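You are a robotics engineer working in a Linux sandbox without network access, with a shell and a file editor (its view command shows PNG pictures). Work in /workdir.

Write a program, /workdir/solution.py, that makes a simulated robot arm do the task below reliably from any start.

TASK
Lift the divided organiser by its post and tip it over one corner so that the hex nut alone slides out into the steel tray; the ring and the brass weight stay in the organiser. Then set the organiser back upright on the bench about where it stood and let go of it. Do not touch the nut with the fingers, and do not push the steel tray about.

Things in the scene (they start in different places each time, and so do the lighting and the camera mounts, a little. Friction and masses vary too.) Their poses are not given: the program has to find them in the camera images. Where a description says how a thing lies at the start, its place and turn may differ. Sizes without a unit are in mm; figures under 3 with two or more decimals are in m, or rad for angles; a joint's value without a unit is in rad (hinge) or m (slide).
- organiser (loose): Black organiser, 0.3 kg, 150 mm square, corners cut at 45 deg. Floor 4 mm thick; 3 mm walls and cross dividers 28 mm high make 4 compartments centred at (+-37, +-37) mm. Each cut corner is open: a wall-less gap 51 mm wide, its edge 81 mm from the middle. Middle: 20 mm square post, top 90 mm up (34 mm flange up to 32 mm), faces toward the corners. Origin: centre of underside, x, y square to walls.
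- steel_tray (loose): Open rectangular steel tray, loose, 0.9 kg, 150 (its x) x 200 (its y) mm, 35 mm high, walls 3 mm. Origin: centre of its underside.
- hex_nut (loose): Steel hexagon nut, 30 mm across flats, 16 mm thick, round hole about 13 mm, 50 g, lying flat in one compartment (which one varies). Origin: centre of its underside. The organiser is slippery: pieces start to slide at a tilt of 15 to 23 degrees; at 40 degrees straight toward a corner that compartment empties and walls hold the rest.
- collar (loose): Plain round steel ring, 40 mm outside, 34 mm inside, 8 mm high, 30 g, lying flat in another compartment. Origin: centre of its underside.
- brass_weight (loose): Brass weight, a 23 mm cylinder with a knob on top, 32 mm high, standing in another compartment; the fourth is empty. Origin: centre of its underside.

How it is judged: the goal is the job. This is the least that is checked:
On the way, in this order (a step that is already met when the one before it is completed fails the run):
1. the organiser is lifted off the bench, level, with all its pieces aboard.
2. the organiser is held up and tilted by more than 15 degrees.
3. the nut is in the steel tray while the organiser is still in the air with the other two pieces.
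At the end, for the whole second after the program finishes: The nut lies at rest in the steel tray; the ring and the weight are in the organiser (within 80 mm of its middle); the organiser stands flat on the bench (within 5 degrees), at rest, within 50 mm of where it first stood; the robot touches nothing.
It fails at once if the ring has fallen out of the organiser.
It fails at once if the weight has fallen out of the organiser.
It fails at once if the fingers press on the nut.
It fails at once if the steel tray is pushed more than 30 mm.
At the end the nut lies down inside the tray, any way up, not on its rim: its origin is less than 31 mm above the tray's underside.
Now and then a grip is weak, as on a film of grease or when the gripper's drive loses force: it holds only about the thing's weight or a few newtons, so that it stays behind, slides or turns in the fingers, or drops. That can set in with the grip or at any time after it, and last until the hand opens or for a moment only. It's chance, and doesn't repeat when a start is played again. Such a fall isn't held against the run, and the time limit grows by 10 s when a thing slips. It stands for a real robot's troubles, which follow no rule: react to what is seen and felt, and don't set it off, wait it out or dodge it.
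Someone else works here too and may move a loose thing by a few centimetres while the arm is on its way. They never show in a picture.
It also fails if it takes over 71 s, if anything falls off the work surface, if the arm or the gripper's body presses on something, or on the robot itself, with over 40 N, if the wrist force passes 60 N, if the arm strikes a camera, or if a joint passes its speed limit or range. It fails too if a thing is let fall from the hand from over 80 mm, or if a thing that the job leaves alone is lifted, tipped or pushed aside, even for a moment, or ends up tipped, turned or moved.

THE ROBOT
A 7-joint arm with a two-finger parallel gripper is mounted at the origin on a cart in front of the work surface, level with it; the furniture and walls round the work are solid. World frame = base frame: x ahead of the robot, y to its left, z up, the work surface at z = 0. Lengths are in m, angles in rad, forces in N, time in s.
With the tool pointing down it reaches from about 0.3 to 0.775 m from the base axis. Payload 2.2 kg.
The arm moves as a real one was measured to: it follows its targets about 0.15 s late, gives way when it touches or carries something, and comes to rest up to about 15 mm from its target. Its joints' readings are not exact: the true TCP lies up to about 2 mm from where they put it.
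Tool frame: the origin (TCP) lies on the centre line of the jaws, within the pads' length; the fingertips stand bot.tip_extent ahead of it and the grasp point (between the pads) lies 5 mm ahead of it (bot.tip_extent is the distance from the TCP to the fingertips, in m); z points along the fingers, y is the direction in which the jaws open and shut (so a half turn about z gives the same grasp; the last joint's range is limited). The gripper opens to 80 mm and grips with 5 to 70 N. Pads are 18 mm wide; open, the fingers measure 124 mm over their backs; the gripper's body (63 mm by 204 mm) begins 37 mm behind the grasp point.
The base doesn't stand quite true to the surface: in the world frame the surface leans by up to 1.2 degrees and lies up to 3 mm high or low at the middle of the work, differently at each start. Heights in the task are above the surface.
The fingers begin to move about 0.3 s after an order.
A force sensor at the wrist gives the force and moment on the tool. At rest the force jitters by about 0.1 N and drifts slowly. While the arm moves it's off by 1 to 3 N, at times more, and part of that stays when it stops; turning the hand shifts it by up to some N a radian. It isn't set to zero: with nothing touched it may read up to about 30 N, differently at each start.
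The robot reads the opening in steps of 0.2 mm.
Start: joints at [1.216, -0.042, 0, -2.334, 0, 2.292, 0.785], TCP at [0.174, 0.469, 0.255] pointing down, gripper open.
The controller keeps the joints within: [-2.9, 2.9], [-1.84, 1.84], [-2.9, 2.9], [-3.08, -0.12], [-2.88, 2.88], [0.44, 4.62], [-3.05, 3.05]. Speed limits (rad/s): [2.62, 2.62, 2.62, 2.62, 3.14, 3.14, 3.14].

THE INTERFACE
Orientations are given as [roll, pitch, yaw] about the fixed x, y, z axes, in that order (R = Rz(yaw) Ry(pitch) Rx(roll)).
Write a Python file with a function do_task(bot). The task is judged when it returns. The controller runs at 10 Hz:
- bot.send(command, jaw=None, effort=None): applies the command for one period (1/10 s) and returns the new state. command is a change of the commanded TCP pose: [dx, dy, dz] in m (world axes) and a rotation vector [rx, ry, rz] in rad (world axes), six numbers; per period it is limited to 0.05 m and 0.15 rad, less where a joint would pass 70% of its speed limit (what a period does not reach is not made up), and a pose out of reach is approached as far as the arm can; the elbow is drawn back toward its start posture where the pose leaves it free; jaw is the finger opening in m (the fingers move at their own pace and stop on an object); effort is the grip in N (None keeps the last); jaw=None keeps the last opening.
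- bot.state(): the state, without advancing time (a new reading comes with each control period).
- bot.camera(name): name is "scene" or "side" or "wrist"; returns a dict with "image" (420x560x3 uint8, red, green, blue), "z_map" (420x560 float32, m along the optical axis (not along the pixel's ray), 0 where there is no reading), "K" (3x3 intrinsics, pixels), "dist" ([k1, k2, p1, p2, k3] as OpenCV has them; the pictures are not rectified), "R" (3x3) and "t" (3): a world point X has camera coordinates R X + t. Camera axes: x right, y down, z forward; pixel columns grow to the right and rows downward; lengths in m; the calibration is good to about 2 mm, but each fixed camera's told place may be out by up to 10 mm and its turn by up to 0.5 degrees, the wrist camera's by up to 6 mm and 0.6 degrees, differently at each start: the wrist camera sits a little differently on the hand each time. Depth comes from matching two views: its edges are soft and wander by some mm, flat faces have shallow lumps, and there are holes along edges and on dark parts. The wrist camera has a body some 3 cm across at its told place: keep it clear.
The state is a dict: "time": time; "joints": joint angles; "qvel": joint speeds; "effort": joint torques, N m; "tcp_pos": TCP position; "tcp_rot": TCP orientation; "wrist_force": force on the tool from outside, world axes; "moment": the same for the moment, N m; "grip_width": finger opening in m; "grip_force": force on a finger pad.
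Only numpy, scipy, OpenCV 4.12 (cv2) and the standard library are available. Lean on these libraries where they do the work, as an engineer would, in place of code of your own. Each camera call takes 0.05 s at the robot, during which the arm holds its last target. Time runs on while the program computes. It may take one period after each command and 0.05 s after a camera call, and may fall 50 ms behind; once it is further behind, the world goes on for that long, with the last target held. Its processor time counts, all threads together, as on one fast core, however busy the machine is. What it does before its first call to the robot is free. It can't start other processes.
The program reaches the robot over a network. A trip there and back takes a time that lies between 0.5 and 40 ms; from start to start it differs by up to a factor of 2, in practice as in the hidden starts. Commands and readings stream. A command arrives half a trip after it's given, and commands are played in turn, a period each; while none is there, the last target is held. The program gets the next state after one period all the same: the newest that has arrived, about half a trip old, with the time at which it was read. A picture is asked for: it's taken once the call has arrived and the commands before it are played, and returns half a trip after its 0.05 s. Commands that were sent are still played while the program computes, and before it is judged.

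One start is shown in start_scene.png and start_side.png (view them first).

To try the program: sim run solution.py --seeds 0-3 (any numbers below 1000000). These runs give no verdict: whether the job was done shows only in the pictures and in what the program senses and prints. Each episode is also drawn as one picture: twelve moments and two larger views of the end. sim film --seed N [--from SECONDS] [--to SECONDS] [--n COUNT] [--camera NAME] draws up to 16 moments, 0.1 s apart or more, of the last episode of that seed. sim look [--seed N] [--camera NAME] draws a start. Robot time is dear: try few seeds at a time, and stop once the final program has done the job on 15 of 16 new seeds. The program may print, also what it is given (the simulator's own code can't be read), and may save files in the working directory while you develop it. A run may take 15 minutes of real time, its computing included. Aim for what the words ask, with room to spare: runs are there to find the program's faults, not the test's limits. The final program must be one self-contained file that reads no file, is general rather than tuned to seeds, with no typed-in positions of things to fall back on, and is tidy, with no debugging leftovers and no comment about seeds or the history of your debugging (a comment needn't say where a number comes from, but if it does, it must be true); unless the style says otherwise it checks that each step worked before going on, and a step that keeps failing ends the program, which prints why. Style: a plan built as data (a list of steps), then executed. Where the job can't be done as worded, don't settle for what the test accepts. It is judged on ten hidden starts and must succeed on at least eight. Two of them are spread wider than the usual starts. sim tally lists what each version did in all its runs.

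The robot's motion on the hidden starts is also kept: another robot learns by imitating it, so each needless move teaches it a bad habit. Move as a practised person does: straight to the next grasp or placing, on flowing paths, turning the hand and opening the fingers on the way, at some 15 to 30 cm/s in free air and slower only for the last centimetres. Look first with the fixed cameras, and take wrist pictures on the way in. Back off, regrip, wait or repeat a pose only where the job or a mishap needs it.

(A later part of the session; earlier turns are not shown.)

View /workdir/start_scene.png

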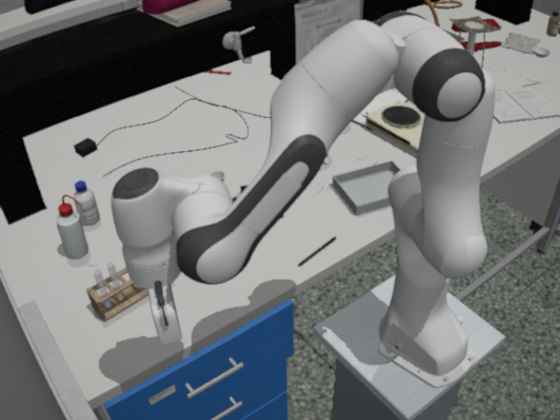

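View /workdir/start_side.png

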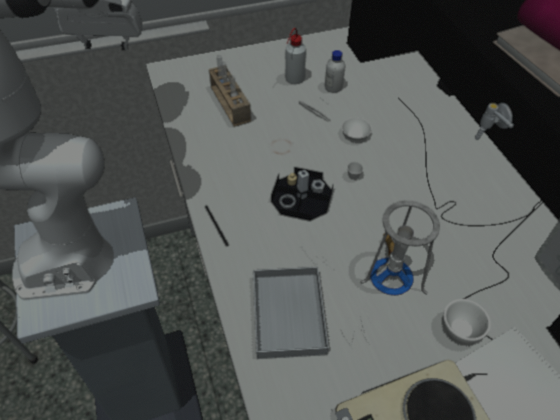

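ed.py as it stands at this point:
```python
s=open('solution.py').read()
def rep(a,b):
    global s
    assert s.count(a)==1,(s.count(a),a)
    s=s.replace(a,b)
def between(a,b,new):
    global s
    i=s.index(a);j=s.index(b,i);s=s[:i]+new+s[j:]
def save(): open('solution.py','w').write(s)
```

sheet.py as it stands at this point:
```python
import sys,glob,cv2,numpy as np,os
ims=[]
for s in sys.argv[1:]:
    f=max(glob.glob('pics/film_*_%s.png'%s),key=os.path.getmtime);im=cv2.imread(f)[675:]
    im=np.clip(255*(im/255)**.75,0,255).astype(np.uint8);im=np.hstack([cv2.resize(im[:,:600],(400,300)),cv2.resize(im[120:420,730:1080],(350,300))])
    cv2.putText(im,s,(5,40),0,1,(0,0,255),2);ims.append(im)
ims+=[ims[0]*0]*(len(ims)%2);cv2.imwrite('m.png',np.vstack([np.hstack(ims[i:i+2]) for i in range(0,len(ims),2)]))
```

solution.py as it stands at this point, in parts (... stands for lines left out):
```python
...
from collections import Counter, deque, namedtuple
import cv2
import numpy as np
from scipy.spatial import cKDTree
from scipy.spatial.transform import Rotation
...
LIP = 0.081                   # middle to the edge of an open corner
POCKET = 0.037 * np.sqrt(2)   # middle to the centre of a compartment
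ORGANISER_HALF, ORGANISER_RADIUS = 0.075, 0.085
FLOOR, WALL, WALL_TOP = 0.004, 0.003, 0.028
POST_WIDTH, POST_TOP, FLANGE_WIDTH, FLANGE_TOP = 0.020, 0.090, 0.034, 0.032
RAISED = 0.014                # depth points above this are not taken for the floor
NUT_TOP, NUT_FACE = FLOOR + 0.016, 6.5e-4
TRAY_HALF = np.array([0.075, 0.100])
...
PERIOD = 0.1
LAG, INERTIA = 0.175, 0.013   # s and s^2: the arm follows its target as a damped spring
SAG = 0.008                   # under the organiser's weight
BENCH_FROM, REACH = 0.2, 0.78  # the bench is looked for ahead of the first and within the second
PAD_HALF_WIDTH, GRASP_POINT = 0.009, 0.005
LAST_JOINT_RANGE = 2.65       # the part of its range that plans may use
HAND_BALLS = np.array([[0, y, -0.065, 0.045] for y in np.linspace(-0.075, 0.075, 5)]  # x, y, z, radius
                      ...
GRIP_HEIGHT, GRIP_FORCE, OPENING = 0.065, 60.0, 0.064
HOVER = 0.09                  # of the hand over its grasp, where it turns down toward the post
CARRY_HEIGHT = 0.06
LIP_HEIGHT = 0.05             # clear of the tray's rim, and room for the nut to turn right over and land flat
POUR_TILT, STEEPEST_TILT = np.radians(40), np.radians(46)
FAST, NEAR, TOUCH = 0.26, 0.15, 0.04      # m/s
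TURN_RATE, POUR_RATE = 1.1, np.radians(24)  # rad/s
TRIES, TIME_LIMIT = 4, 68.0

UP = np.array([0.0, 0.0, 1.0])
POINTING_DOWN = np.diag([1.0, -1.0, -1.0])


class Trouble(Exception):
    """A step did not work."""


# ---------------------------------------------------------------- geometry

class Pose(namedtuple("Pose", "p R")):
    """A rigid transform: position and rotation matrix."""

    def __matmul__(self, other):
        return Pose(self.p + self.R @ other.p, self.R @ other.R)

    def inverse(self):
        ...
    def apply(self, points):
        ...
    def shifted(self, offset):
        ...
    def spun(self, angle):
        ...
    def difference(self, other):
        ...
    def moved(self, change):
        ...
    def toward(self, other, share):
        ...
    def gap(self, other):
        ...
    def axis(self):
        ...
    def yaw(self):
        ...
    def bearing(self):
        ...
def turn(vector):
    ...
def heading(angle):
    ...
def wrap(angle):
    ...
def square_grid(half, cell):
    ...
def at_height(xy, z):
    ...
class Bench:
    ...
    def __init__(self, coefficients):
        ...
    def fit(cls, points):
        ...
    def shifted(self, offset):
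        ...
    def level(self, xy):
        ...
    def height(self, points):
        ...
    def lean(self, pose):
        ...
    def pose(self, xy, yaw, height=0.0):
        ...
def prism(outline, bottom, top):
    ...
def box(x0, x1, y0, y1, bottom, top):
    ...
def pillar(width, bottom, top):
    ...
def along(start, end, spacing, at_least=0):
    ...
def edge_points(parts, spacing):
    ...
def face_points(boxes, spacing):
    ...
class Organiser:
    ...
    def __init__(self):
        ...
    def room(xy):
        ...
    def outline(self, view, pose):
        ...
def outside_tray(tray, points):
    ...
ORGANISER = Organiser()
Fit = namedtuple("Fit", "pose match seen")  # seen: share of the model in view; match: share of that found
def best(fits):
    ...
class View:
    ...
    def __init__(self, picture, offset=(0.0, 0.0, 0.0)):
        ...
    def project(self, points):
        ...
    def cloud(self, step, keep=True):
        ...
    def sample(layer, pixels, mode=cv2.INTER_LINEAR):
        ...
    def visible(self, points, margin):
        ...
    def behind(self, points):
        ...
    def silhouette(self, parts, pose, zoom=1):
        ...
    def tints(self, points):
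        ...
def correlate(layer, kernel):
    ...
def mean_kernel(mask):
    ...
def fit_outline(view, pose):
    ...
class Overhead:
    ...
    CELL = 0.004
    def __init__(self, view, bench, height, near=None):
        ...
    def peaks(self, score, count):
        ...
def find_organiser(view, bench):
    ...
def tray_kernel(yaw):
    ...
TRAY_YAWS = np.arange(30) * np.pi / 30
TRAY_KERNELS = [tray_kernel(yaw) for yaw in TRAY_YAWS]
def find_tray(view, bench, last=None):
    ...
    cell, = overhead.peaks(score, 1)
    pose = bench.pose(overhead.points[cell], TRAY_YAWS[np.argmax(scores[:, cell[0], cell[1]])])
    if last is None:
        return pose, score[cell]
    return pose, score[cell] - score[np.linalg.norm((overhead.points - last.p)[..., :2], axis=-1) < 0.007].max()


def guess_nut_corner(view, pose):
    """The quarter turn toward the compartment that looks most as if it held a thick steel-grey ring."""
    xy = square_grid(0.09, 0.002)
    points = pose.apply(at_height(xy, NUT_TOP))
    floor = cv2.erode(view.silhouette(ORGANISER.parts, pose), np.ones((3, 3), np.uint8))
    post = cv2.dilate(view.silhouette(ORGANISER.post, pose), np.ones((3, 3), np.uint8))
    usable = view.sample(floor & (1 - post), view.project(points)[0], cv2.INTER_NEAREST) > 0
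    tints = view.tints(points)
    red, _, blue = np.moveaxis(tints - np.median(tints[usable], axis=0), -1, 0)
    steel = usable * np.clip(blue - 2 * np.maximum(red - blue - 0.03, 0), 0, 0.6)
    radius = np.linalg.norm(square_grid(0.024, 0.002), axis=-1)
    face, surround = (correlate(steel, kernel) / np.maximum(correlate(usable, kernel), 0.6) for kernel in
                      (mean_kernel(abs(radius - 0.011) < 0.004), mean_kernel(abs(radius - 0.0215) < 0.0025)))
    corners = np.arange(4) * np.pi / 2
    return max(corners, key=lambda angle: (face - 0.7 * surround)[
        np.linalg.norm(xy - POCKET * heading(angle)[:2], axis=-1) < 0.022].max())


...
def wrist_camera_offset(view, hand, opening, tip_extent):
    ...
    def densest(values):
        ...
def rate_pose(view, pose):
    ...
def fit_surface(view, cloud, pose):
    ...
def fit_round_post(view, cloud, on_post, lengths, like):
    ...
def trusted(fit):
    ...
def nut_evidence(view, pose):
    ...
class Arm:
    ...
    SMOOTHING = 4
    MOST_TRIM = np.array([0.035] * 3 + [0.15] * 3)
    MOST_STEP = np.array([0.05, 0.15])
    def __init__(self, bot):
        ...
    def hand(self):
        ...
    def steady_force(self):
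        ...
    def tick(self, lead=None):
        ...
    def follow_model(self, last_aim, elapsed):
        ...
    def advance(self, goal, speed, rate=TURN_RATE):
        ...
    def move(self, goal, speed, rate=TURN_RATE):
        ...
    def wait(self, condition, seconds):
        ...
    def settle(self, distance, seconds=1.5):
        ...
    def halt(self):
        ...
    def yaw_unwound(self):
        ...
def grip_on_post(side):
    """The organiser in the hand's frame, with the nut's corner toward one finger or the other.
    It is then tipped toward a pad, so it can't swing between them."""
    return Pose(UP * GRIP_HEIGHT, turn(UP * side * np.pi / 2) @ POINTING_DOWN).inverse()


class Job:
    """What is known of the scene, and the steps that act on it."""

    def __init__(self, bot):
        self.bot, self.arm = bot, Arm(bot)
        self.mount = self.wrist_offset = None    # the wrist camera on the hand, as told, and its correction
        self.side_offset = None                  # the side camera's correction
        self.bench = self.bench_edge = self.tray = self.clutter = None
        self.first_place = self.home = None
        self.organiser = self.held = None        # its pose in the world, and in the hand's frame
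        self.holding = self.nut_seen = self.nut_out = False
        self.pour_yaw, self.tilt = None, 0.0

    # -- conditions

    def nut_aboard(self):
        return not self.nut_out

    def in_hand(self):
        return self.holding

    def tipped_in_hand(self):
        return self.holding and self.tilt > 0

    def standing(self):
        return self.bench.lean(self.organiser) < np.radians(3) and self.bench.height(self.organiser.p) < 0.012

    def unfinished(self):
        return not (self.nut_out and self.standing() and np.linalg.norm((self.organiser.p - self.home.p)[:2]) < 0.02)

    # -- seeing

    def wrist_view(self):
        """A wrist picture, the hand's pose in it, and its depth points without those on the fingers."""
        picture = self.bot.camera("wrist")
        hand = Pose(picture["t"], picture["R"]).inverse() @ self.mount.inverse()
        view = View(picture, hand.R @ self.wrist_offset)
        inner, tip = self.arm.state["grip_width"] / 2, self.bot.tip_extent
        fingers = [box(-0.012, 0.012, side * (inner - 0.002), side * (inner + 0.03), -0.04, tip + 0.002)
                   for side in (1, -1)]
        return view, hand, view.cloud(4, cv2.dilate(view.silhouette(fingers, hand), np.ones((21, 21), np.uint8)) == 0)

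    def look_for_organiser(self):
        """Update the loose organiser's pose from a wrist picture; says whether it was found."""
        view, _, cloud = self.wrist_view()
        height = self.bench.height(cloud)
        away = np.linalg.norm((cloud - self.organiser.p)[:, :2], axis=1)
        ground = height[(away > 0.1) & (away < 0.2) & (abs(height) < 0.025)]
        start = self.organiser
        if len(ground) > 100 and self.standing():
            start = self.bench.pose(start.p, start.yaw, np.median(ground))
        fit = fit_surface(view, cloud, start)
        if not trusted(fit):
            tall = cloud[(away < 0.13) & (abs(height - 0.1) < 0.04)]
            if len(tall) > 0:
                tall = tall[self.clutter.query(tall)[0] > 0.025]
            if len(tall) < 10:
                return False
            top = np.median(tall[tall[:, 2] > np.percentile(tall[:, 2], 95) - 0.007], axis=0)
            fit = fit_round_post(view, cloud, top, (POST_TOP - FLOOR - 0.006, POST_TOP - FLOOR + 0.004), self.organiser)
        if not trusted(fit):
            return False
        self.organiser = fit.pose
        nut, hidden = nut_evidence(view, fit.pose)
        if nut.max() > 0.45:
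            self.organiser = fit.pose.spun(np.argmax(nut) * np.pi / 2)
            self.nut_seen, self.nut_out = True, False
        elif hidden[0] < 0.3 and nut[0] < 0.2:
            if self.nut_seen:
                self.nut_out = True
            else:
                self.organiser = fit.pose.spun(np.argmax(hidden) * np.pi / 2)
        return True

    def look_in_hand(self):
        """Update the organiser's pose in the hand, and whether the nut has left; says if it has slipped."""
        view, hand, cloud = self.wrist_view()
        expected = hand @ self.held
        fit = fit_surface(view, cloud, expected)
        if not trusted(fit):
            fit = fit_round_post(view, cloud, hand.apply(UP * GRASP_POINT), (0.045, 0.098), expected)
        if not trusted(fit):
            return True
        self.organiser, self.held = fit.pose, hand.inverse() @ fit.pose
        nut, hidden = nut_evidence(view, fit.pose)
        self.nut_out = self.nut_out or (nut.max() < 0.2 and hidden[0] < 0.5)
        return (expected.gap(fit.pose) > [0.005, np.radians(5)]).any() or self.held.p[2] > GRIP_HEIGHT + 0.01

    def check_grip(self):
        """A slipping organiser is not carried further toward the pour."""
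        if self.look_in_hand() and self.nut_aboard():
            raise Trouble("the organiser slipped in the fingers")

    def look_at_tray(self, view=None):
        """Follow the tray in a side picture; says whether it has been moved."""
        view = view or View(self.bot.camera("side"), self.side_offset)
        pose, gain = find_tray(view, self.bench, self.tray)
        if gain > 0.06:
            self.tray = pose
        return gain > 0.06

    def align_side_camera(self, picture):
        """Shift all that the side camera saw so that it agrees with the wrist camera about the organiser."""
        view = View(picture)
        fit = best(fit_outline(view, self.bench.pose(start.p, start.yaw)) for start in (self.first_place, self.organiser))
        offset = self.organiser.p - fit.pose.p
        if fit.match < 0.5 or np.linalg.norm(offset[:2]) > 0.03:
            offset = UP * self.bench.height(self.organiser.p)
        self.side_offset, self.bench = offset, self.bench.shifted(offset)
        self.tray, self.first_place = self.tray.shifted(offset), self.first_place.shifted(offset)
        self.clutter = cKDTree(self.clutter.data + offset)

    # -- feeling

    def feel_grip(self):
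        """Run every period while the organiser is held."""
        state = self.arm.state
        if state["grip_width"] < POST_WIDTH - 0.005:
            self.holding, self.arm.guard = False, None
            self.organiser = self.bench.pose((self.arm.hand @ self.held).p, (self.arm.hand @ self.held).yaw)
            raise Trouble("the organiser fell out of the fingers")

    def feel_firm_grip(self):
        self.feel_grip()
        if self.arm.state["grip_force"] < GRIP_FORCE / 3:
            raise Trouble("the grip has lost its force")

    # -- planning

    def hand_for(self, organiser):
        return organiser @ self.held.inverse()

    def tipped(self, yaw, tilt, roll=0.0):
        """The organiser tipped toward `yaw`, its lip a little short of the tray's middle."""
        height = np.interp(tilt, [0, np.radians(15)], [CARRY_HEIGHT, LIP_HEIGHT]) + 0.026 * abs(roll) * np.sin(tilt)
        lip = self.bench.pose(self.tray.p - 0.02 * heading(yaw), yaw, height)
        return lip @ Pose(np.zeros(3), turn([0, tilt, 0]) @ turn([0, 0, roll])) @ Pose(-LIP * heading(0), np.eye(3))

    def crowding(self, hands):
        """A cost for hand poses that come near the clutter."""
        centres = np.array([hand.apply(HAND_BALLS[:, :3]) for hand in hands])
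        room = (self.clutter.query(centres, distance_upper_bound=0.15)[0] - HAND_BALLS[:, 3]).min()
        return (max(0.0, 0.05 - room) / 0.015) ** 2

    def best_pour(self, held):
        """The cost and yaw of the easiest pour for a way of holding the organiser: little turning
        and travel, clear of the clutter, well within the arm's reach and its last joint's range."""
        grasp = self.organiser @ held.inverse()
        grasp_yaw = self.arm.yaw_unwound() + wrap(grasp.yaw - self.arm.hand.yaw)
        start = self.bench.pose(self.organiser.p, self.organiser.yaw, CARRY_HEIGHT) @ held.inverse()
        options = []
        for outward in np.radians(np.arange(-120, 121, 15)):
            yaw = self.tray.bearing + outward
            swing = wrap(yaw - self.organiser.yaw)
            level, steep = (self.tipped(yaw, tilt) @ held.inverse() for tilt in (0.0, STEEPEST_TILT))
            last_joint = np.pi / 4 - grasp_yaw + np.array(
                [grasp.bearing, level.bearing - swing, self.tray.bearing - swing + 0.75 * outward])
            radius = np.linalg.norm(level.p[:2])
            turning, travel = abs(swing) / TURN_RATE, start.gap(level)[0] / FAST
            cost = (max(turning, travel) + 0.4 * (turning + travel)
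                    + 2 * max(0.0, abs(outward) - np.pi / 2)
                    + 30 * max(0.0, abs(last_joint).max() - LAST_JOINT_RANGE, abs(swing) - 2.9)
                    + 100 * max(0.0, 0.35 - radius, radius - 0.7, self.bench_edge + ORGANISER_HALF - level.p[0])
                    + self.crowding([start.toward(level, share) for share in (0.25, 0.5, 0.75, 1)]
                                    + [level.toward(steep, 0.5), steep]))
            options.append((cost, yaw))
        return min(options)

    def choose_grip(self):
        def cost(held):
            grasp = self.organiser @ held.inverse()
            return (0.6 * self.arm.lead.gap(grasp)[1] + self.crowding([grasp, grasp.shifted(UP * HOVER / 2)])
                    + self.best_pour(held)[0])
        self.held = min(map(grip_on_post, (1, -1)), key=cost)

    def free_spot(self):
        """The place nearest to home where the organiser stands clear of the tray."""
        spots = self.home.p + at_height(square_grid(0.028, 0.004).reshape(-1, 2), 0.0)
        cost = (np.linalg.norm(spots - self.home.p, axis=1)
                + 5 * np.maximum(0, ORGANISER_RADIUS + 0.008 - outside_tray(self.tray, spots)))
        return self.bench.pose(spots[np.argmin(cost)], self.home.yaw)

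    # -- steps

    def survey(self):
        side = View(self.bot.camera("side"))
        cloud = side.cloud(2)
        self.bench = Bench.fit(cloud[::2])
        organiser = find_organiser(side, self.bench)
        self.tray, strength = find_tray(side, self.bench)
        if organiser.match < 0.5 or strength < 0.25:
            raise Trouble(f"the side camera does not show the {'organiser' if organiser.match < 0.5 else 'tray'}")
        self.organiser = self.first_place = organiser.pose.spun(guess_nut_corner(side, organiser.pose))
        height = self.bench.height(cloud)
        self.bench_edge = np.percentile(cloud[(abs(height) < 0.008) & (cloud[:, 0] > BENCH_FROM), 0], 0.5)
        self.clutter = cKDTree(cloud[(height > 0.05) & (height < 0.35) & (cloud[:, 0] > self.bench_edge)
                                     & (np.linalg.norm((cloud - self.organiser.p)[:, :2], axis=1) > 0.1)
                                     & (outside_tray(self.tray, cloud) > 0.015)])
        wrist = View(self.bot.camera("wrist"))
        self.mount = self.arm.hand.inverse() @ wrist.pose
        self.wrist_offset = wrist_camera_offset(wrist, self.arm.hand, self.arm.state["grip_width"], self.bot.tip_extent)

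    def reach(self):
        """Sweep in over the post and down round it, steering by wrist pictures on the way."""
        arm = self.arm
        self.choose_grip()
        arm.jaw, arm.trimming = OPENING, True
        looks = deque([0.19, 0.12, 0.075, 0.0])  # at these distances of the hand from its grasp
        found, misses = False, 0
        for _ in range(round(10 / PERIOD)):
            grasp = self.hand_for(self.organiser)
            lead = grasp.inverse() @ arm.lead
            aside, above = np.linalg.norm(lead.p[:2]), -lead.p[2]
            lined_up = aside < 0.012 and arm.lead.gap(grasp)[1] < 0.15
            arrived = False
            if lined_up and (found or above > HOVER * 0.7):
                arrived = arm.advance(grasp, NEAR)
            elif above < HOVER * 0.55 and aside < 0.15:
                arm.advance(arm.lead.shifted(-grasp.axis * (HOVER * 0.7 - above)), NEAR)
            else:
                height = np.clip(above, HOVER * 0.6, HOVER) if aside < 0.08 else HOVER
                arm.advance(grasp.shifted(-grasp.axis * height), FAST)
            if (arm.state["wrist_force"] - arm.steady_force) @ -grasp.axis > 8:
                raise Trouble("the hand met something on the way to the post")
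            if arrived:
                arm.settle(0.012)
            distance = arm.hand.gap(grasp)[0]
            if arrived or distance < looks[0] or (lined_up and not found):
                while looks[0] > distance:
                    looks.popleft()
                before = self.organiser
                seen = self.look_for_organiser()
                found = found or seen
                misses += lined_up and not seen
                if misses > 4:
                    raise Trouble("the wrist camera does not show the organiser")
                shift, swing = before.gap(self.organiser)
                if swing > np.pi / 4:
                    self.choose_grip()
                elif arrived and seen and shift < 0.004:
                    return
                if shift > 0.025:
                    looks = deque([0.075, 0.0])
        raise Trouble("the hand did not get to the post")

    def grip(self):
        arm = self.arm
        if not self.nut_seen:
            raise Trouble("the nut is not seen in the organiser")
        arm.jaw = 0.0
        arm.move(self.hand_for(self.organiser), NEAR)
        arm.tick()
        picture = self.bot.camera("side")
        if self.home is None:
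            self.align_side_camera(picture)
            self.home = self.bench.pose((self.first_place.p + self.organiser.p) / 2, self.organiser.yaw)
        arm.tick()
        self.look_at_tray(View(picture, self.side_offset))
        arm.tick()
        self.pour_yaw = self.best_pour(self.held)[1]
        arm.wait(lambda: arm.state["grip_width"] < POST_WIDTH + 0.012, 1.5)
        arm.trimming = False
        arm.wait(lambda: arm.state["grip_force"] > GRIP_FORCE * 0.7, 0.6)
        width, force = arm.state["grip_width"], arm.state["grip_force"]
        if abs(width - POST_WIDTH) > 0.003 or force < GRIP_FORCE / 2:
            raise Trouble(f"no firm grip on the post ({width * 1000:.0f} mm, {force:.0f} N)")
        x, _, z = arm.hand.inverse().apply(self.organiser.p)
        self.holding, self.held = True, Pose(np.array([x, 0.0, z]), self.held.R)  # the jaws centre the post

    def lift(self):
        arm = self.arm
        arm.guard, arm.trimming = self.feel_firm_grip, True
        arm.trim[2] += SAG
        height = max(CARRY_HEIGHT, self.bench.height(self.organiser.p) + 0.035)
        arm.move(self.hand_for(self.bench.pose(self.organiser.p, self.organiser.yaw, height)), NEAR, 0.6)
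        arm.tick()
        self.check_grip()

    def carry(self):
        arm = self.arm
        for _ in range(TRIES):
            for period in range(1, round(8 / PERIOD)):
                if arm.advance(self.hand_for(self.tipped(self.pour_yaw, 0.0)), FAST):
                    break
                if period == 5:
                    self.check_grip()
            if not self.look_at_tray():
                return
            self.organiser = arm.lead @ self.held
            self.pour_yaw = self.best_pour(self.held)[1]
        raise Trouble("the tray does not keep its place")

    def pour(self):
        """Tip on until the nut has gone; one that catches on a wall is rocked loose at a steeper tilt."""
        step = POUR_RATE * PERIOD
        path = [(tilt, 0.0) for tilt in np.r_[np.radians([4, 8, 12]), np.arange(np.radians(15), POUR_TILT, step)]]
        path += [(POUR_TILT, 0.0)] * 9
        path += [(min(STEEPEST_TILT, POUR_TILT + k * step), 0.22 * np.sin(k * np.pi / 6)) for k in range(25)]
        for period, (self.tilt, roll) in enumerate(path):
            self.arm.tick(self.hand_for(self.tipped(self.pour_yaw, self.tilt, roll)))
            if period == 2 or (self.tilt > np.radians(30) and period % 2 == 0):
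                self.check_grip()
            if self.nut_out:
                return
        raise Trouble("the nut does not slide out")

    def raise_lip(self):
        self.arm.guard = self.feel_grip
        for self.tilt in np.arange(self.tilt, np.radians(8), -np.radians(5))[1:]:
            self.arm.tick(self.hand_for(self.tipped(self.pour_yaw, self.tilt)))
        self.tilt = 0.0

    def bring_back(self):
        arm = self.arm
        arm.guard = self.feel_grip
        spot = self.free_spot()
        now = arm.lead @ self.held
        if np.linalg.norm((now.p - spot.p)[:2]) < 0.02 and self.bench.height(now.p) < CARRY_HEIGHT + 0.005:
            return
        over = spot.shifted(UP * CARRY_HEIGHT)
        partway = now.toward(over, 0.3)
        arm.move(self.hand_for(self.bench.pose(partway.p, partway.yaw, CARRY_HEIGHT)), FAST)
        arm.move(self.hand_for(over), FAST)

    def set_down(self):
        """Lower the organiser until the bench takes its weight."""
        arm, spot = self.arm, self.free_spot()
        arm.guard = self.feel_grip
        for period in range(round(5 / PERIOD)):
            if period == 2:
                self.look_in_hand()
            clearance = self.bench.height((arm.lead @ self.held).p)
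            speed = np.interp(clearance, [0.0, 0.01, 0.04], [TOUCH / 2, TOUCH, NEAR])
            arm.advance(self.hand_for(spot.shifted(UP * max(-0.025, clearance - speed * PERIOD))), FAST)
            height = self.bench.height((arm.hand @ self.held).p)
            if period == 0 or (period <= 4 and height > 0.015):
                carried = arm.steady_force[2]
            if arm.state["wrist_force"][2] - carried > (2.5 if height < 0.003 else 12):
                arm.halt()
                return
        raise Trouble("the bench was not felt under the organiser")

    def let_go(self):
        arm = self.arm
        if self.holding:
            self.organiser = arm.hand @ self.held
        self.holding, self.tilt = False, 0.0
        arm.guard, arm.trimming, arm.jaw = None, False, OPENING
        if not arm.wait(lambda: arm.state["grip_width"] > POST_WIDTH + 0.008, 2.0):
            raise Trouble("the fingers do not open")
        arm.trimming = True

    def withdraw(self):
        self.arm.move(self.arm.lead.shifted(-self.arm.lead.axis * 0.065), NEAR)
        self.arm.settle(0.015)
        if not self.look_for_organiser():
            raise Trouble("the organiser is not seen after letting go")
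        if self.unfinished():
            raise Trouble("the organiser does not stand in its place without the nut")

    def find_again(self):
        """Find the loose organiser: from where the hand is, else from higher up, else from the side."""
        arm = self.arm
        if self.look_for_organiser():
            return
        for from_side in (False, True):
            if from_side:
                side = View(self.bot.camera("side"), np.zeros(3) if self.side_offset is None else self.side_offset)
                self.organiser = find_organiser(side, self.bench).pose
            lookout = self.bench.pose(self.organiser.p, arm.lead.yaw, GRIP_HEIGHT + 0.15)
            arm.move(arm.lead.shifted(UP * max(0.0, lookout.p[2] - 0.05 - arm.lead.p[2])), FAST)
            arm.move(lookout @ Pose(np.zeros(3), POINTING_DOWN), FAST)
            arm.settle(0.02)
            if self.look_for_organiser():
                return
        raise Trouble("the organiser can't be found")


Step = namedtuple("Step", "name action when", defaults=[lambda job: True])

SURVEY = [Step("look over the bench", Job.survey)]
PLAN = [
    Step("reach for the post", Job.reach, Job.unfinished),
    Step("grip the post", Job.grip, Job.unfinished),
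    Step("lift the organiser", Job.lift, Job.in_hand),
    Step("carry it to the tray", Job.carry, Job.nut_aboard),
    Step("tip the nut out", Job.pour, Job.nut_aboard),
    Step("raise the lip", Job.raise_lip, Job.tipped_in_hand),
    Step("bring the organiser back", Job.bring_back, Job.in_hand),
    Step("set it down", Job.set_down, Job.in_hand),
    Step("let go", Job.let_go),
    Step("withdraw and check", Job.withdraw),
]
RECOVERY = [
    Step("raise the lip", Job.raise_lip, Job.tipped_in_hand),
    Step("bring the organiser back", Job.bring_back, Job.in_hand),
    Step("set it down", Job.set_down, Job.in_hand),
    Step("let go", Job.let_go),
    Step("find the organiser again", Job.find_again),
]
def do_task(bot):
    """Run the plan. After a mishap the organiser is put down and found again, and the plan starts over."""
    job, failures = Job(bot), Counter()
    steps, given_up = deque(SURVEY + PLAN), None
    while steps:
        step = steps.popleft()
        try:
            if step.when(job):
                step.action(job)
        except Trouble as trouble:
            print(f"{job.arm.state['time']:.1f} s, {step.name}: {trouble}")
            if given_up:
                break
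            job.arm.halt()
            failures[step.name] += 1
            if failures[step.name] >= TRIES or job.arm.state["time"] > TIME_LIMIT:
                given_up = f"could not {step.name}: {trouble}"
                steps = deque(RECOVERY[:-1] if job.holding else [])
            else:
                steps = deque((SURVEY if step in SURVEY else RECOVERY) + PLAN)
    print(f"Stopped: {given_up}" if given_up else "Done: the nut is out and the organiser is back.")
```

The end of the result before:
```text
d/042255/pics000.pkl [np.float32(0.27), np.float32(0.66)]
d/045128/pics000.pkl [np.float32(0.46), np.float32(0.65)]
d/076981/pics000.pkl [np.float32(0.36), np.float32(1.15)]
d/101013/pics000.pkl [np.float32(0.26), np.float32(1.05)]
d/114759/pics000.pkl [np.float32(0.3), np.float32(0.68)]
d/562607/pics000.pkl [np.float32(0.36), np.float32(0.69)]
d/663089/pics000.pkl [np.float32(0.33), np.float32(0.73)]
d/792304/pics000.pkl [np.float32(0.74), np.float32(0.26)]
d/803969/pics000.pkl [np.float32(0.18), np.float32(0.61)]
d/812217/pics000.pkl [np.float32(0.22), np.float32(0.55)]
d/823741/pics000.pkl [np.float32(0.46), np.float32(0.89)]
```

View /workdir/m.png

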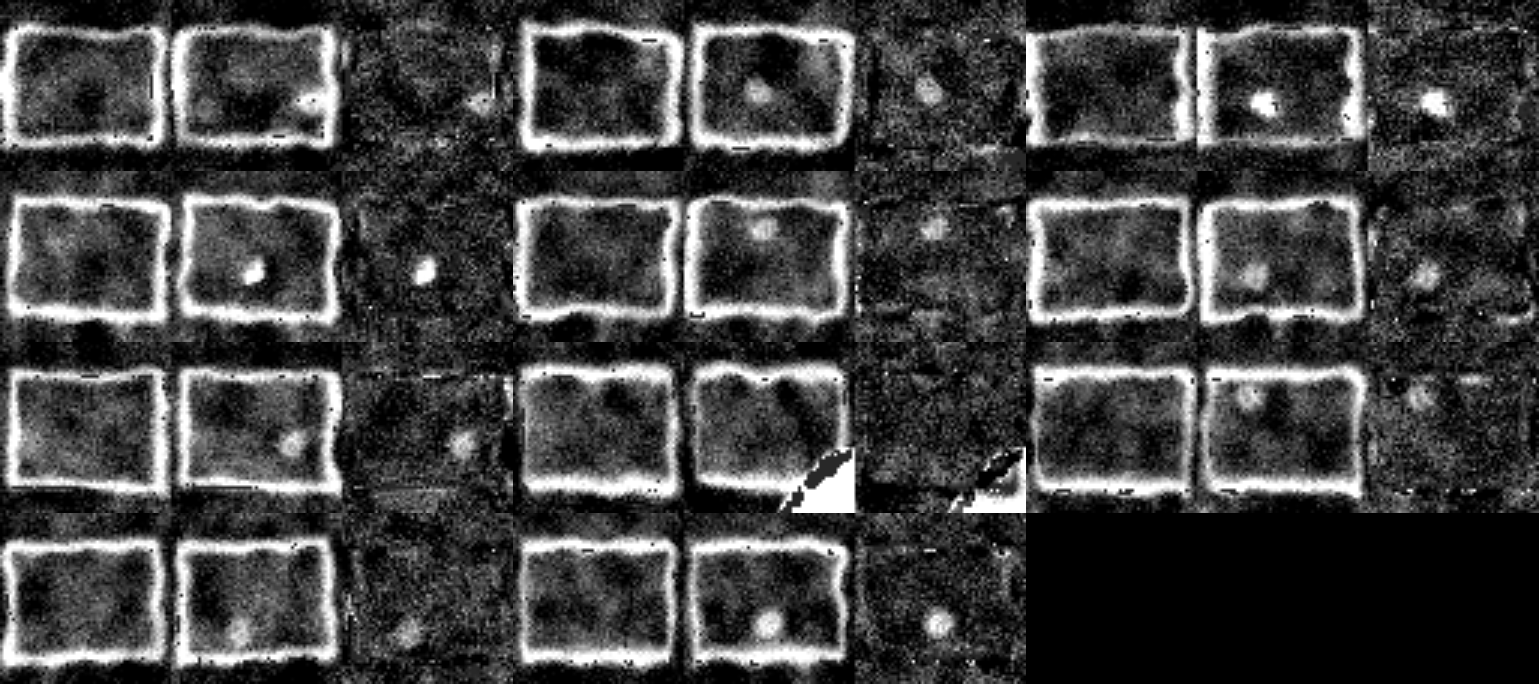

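```bash
cd /workdir; python3 - <<'E'
from ed import *
rep('''    """A step did not work."""
''','''    """A step did not work."""


class BeyondRepair(Trouble):
    """Trying again would not help."""
''')
rep('def guess_nut_corner','''def tray_relief(view, tray):
    """How far what lies in the tray stands up, in nut heights, averaged over a nut's size."""
    xy = square_grid(TRAY_HALF.max(), Overhead.CELL)
    relief = np.nan_to_num(np.clip(1 - view.behind(tray.apply(at_height(xy, NUT_TOP))) / 0.02, -0.5, 1.2))
    disc = mean_kernel(np.linalg.norm(square_grid(0.014, Overhead.CELL), axis=-1) < 0.014)
    return correlate(relief, disc)[(abs(xy) < TRAY_HALF - 0.012).all(-1)]


def guess_nut_corner''')
rep('''        self.organiser = self.first_place = organiser.pose.spun''','''        self.empty_tray = tray_relief(side, self.tray)
        self.organiser = self.first_place = organiser.pose.spun''')
rep('self.bench_edge = self.tray = self.clutter = None','self.bench_edge = self.clutter = None\n        self.tray = self.empty_tray = None')
rep('''            self.tray = pose
''','''            self.tray = pose.spun(np.pi * round((self.tray.yaw - pose.yaw) / np.pi))
''')
rep('''    def find_again(self):''','''    def confirm_nut(self):
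        view = View(self.bot.camera("side"), self.side_offset)
        self.look_at_tray(view)
        if (tray_relief(view, self.tray) - self.empty_tray).max() < 0.38:
            raise BeyondRepair("the nut has left the organiser but is not seen in the tray")

    def find_again(self):''')
rep('''    Step("withdraw and check", Job.withdraw),
''','''    Step("withdraw", Job.withdraw),
    Step("confirm the nut is in the tray", Job.confirm_nut),
''')
rep('if failures[step.name] >= TRIES or job','if isinstance(trouble, BeyondRepair) or failures[step.name] >= TRIES or job')
rep('"Done: the nut is out and','"Done: the nut is in the tray and')
save()
E
cat solution.py tail.py > dev.py; sim run dev.py --seeds 8-17 | grep -v drawn; python3 sheet.py 8 9 10 11 12 13 14 15 16 17
```

View /workdir/m.png

```text
seed 8: ran (14.79 s, 0.17 s of it while the program computed)
  peaks (forces smoothed over 0.04 s; joint_speed as a share of its limit): {'wrist_N': 5.17, 'joint_speed': 0.39}
  printed:
    Done: the nut is in the tray and the organiser is back.
    survey@0.0 O(404 182 -5 y122) T(426 -296 -2 y114) reach@0.3 w(403 187 -0 y122) w(403 188 -2 y122) w(402 190 -2 y122) w(401 193 -2 y122) grip@3.1 t O(401 193 -2 y122) first(401 192 -2 y122) off[-3. 10.  3.] pour56 lift@3.9 h carry@4.5 h t pour@6.8 h h tilt32 raise_lip@8.1 bring_back@8.5 set_down@10.6 h let_go@11.8 withdraw@12.3 w(402 191 -2 y123) O(402 191 -2 y123) confirm_nut@13.3 t
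    id 562607 maxq7 1.27
seed 9: ran (15.87 s, 0.17 s of it while the program computed)
  peaks (forces smoothed over 0.04 s; joint_speed as a share of its limit): {'wrist_N': 6.11, 'joint_speed': 0.39}
  printed:
    Done: the nut is in the tray and the organiser is back.
    survey@0.0 O(561 112 -8 y174) T(422 -320 -5 y30) reach@0.3 w(569 97 -3 y173) w(569 98 -4 y173) w(568 99 -4 y173) w(568 100 -4 y173) grip@3.7 t O(568 100 -4 y173) first(567 99 -4 y174) off[  7. -14.   4.] pour52 lift@4.5 h carry@5.1 h t pour@7.4 h h h tilt37 raise_lip@8.9 bring_back@9.4 set_down@11.5 h let_go@12.9 withdraw@13.4 w(569 97 -4 y174) O(569 97 -4 y174) confirm_nut@14.4 t
    id 101013 maxq7 1.27
seed 10: ran (13.78 s, 0.18 s of it while the program computed)
  peaks (forces smoothed over 0.04 s; joint_speed as a share of its limit): {'wrist_N': 5.26, 'joint_speed': 0.46}
  printed:
    Done: the nut is in the tray and the organiser is back.
    survey@0.0 O(508 55 6 y138) T(474 -184 4 y54) reach@0.3 w(510 38 1 y138) w(510 39 1 y138) w(510 40 0 y138) w(510 41 0 y138) grip@3.7 t O(510 41 0 y138) first(510 41 0 y138) off[  1. -14.  -6.] pour67 lift@4.6 h carry@5.1 h t pour@6.7 h h tilt32 raise_lip@7.9 bring_back@8.3 set_down@9.6 h let_go@10.8 withdraw@11.3 w(510 39 0 y139) O(510 39 0 y139) confirm_nut@12.3 t
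    id 792304 maxq7 1.24
seed 11: ran (13.4 s, 0.18 s of it while the program computed)
  peaks (forces smoothed over 0.04 s; joint_speed as a share of its limit): {'wrist_N': 5.62, 'joint_speed': 0.41}
  printed:
    Done: the nut is in the tray and the organiser is back.
    survey@0.0 O(478 78 5 y15) T(458 -300 7 y126) reach@0.3 w(478 72 -2 y15) w(477 73 -4 y15) w(477 75 -5 y15) w(476 76 -5 y15) grip@3.5 t O(476 76 -5 y15) first(476 76 -5 y15) off[ -2.  -2. -10.] pour-49 lift@4.3 h carry@4.9 h t pour@6.2 h h tilt32 raise_lip@7.5 bring_back@7.9 set_down@9.2 h let_go@10.4 withdraw@10.9 w(478 75 -5 y16) O(478 75 -5 y16) confirm_nut@11.9 t
    id 114759 maxq7 1.04
seed 12: ran (16.1 s, 0.17 s of it while the program computed)
  peaks (forces smoothed over 0.04 s; joint_speed as a share of its limit): {'wrist_N': 6.14, 'joint_speed': 0.35}
  printed:
    Done: the nut is in the tray and the organiser is back.
    survey@0.0 O(566 255 -0 y150) T(486 -292 5 y102) reach@0.3 w(573 243 -2 y150) w(573 244 -2 y150) w(573 245 -2 y150) w(573 246 -2 y150) grip@3.3 t O(573 246 -2 y150) first(574 246 -2 y150) off[ 8. -9. -1.] pour59 lift@4.2 h carry@4.8 h t pour@7.4 h h h tilt37 raise_lip@8.9 bring_back@9.4 set_down@11.9 h let_go@13.2 withdraw@13.7 w(573 243 -2 y150) O(573 243 -2 y150) confirm_nut@14.6 t
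    id 805238 maxq7 1.25
seed 13: ran (14.71 s, 0.17 s of it while the program computed)
  peaks (forces smoothed over 0.04 s; joint_speed as a share of its limit): {'wrist_N': 5.89, 'joint_speed': 0.55}
  printed:
    Done: the nut is in the tray and the organiser is back.
    survey@0.0 O(424 221 7 y-160) T(410 -272 5 y12) reach@0.3 w- w(431 216 1 y-160) w(430 218 0 y-160) w(430 220 0 y-160) grip@3.8 t O(430 220 0 y-160) first(430 220 0 y-160) off[ 6. -1. -7.] pour-123 lift@4.6 h carry@5.2 h t pour@6.9 h h h tilt37 raise_lip@8.4 bring_back@8.9 set_down@10.5 h let_go@11.8 withdraw@12.3 w(430 217 0 y-160) O(430 217 0 y-160) confirm_nut@13.2 t
    id 885913 maxq7 2.53
seed 14: ran (14.66 s, 0.15 s of it while the program computed)
  peaks (forces smoothed over 0.04 s; joint_speed as a share of its limit): {'wrist_N': 5.49, 'joint_speed': 0.46}
  printed:
    Done: the nut is in the tray and the organiser is back.
    survey@0.0 O(599 234 -7 y-91) T(518 -224 -3 y12) reach@0.3 w(600 229 -2 y-91) w(599 230 -2 y-92) w(600 231 -3 y-92) w(600 231 -2 y-92) grip@3.3 t O(600 231 -2 y-92) first(600 232 -2 y-91) off[ 1. -3.  4.] pour-39 lift@4.2 h carry@4.8 h t pour@6.6 h h h tilt37 raise_lip@8.1 bring_back@8.6 set_down@10.3 h let_go@11.7 withdraw@12.2 w(600 230 -3 y-92) O(600 230 -3 y-92) confirm_nut@13.2 t
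    id 229651 maxq7 1.22
seed 15: ran (13.72 s, 0.17 s of it while the program computed)
  peaks (forces smoothed over 0.04 s; joint_speed as a share of its limit): {'wrist_N': 5.7, 'joint_speed': 0.39}
  printed:
    Done: the nut is in the tray and the organiser is back.
    survey@0.0 O(487 213 2 y9) T(406 -224 -5 y72) reach@0.3 w(488 205 2 y9) w(488 207 0 y8) w(488 208 0 y9) w(488 210 0 y8) grip@3.1 t O(488 210 0 y8) first(488 209 0 y9) off[ 1. -4. -2.] pour-74 lift@4.0 h carry@4.5 h t pour@6.1 h h h tilt37 raise_lip@7.6 bring_back@8.1 set_down@9.6 h let_go@10.7 withdraw@11.2 w(489 207 0 y9) O(489 207 0 y9) confirm_nut@12.2 t
    id 719852 maxq7 0.79
seed 16: ran (13.32 s, 0.16 s of it while the program computed)
  peaks (forces smoothed over 0.04 s; joint_speed as a share of its limit): {'wrist_N': 5.31, 'joint_speed': 0.42}
  printed:
    Done: the nut is in the tray and the organiser is back.
    survey@0.0 O(485 190 1 y9) T(522 -180 5 y126) reach@0.3 w(480 189 1 y8) w(480 189 0 y8) w(480 191 -1 y8) w(479 192 -1 y8) grip@3.1 t O(479 192 -1 y8) first(479 192 -1 y9) off[-6.  2. -2.] pour-49 lift@4.0 h carry@4.6 h t pour@5.9 h h h tilt37 raise_lip@7.4 bring_back@7.9 set_down@9.1 h let_go@10.3 withdraw@10.8 w(479 190 -1 y8) O(479 190 -1 y8) confirm_nut@11.8 t
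    id 015245 maxq7 0.79
seed 17: ran (13.05 s, 0.15 s of it while the program computed)
  peaks (forces smoothed over 0.04 s; joint_speed as a share of its limit): {'wrist_N': 5.45, 'joint_speed': 0.46}
  printed:
    Done: the nut is in the tray and the organiser is back.
    survey@0.0 O(500 170 1 y-100) T(434 -224 -4 y168) reach@0.3 w(507 168 4 y-101) w(506 169 3 y-101) w(506 170 3 y-102) w(506 172 3 y-101) grip@3.3 t O(506 172 3 y-101) first(505 171 3 y-100) off[5. 2. 2.] pour-102 lift@4.1 h carry@4.7 h t pour@6.0 h h tilt32 raise_lip@7.3 bring_back@7.7 set_down@8.9 h let_go@10.1 withdraw@10.6 w(506 170 3 y-102) O(506 170 3 y-102) confirm_nut@11.5 t
    id 625500 maxq7 1.30
10 run
```

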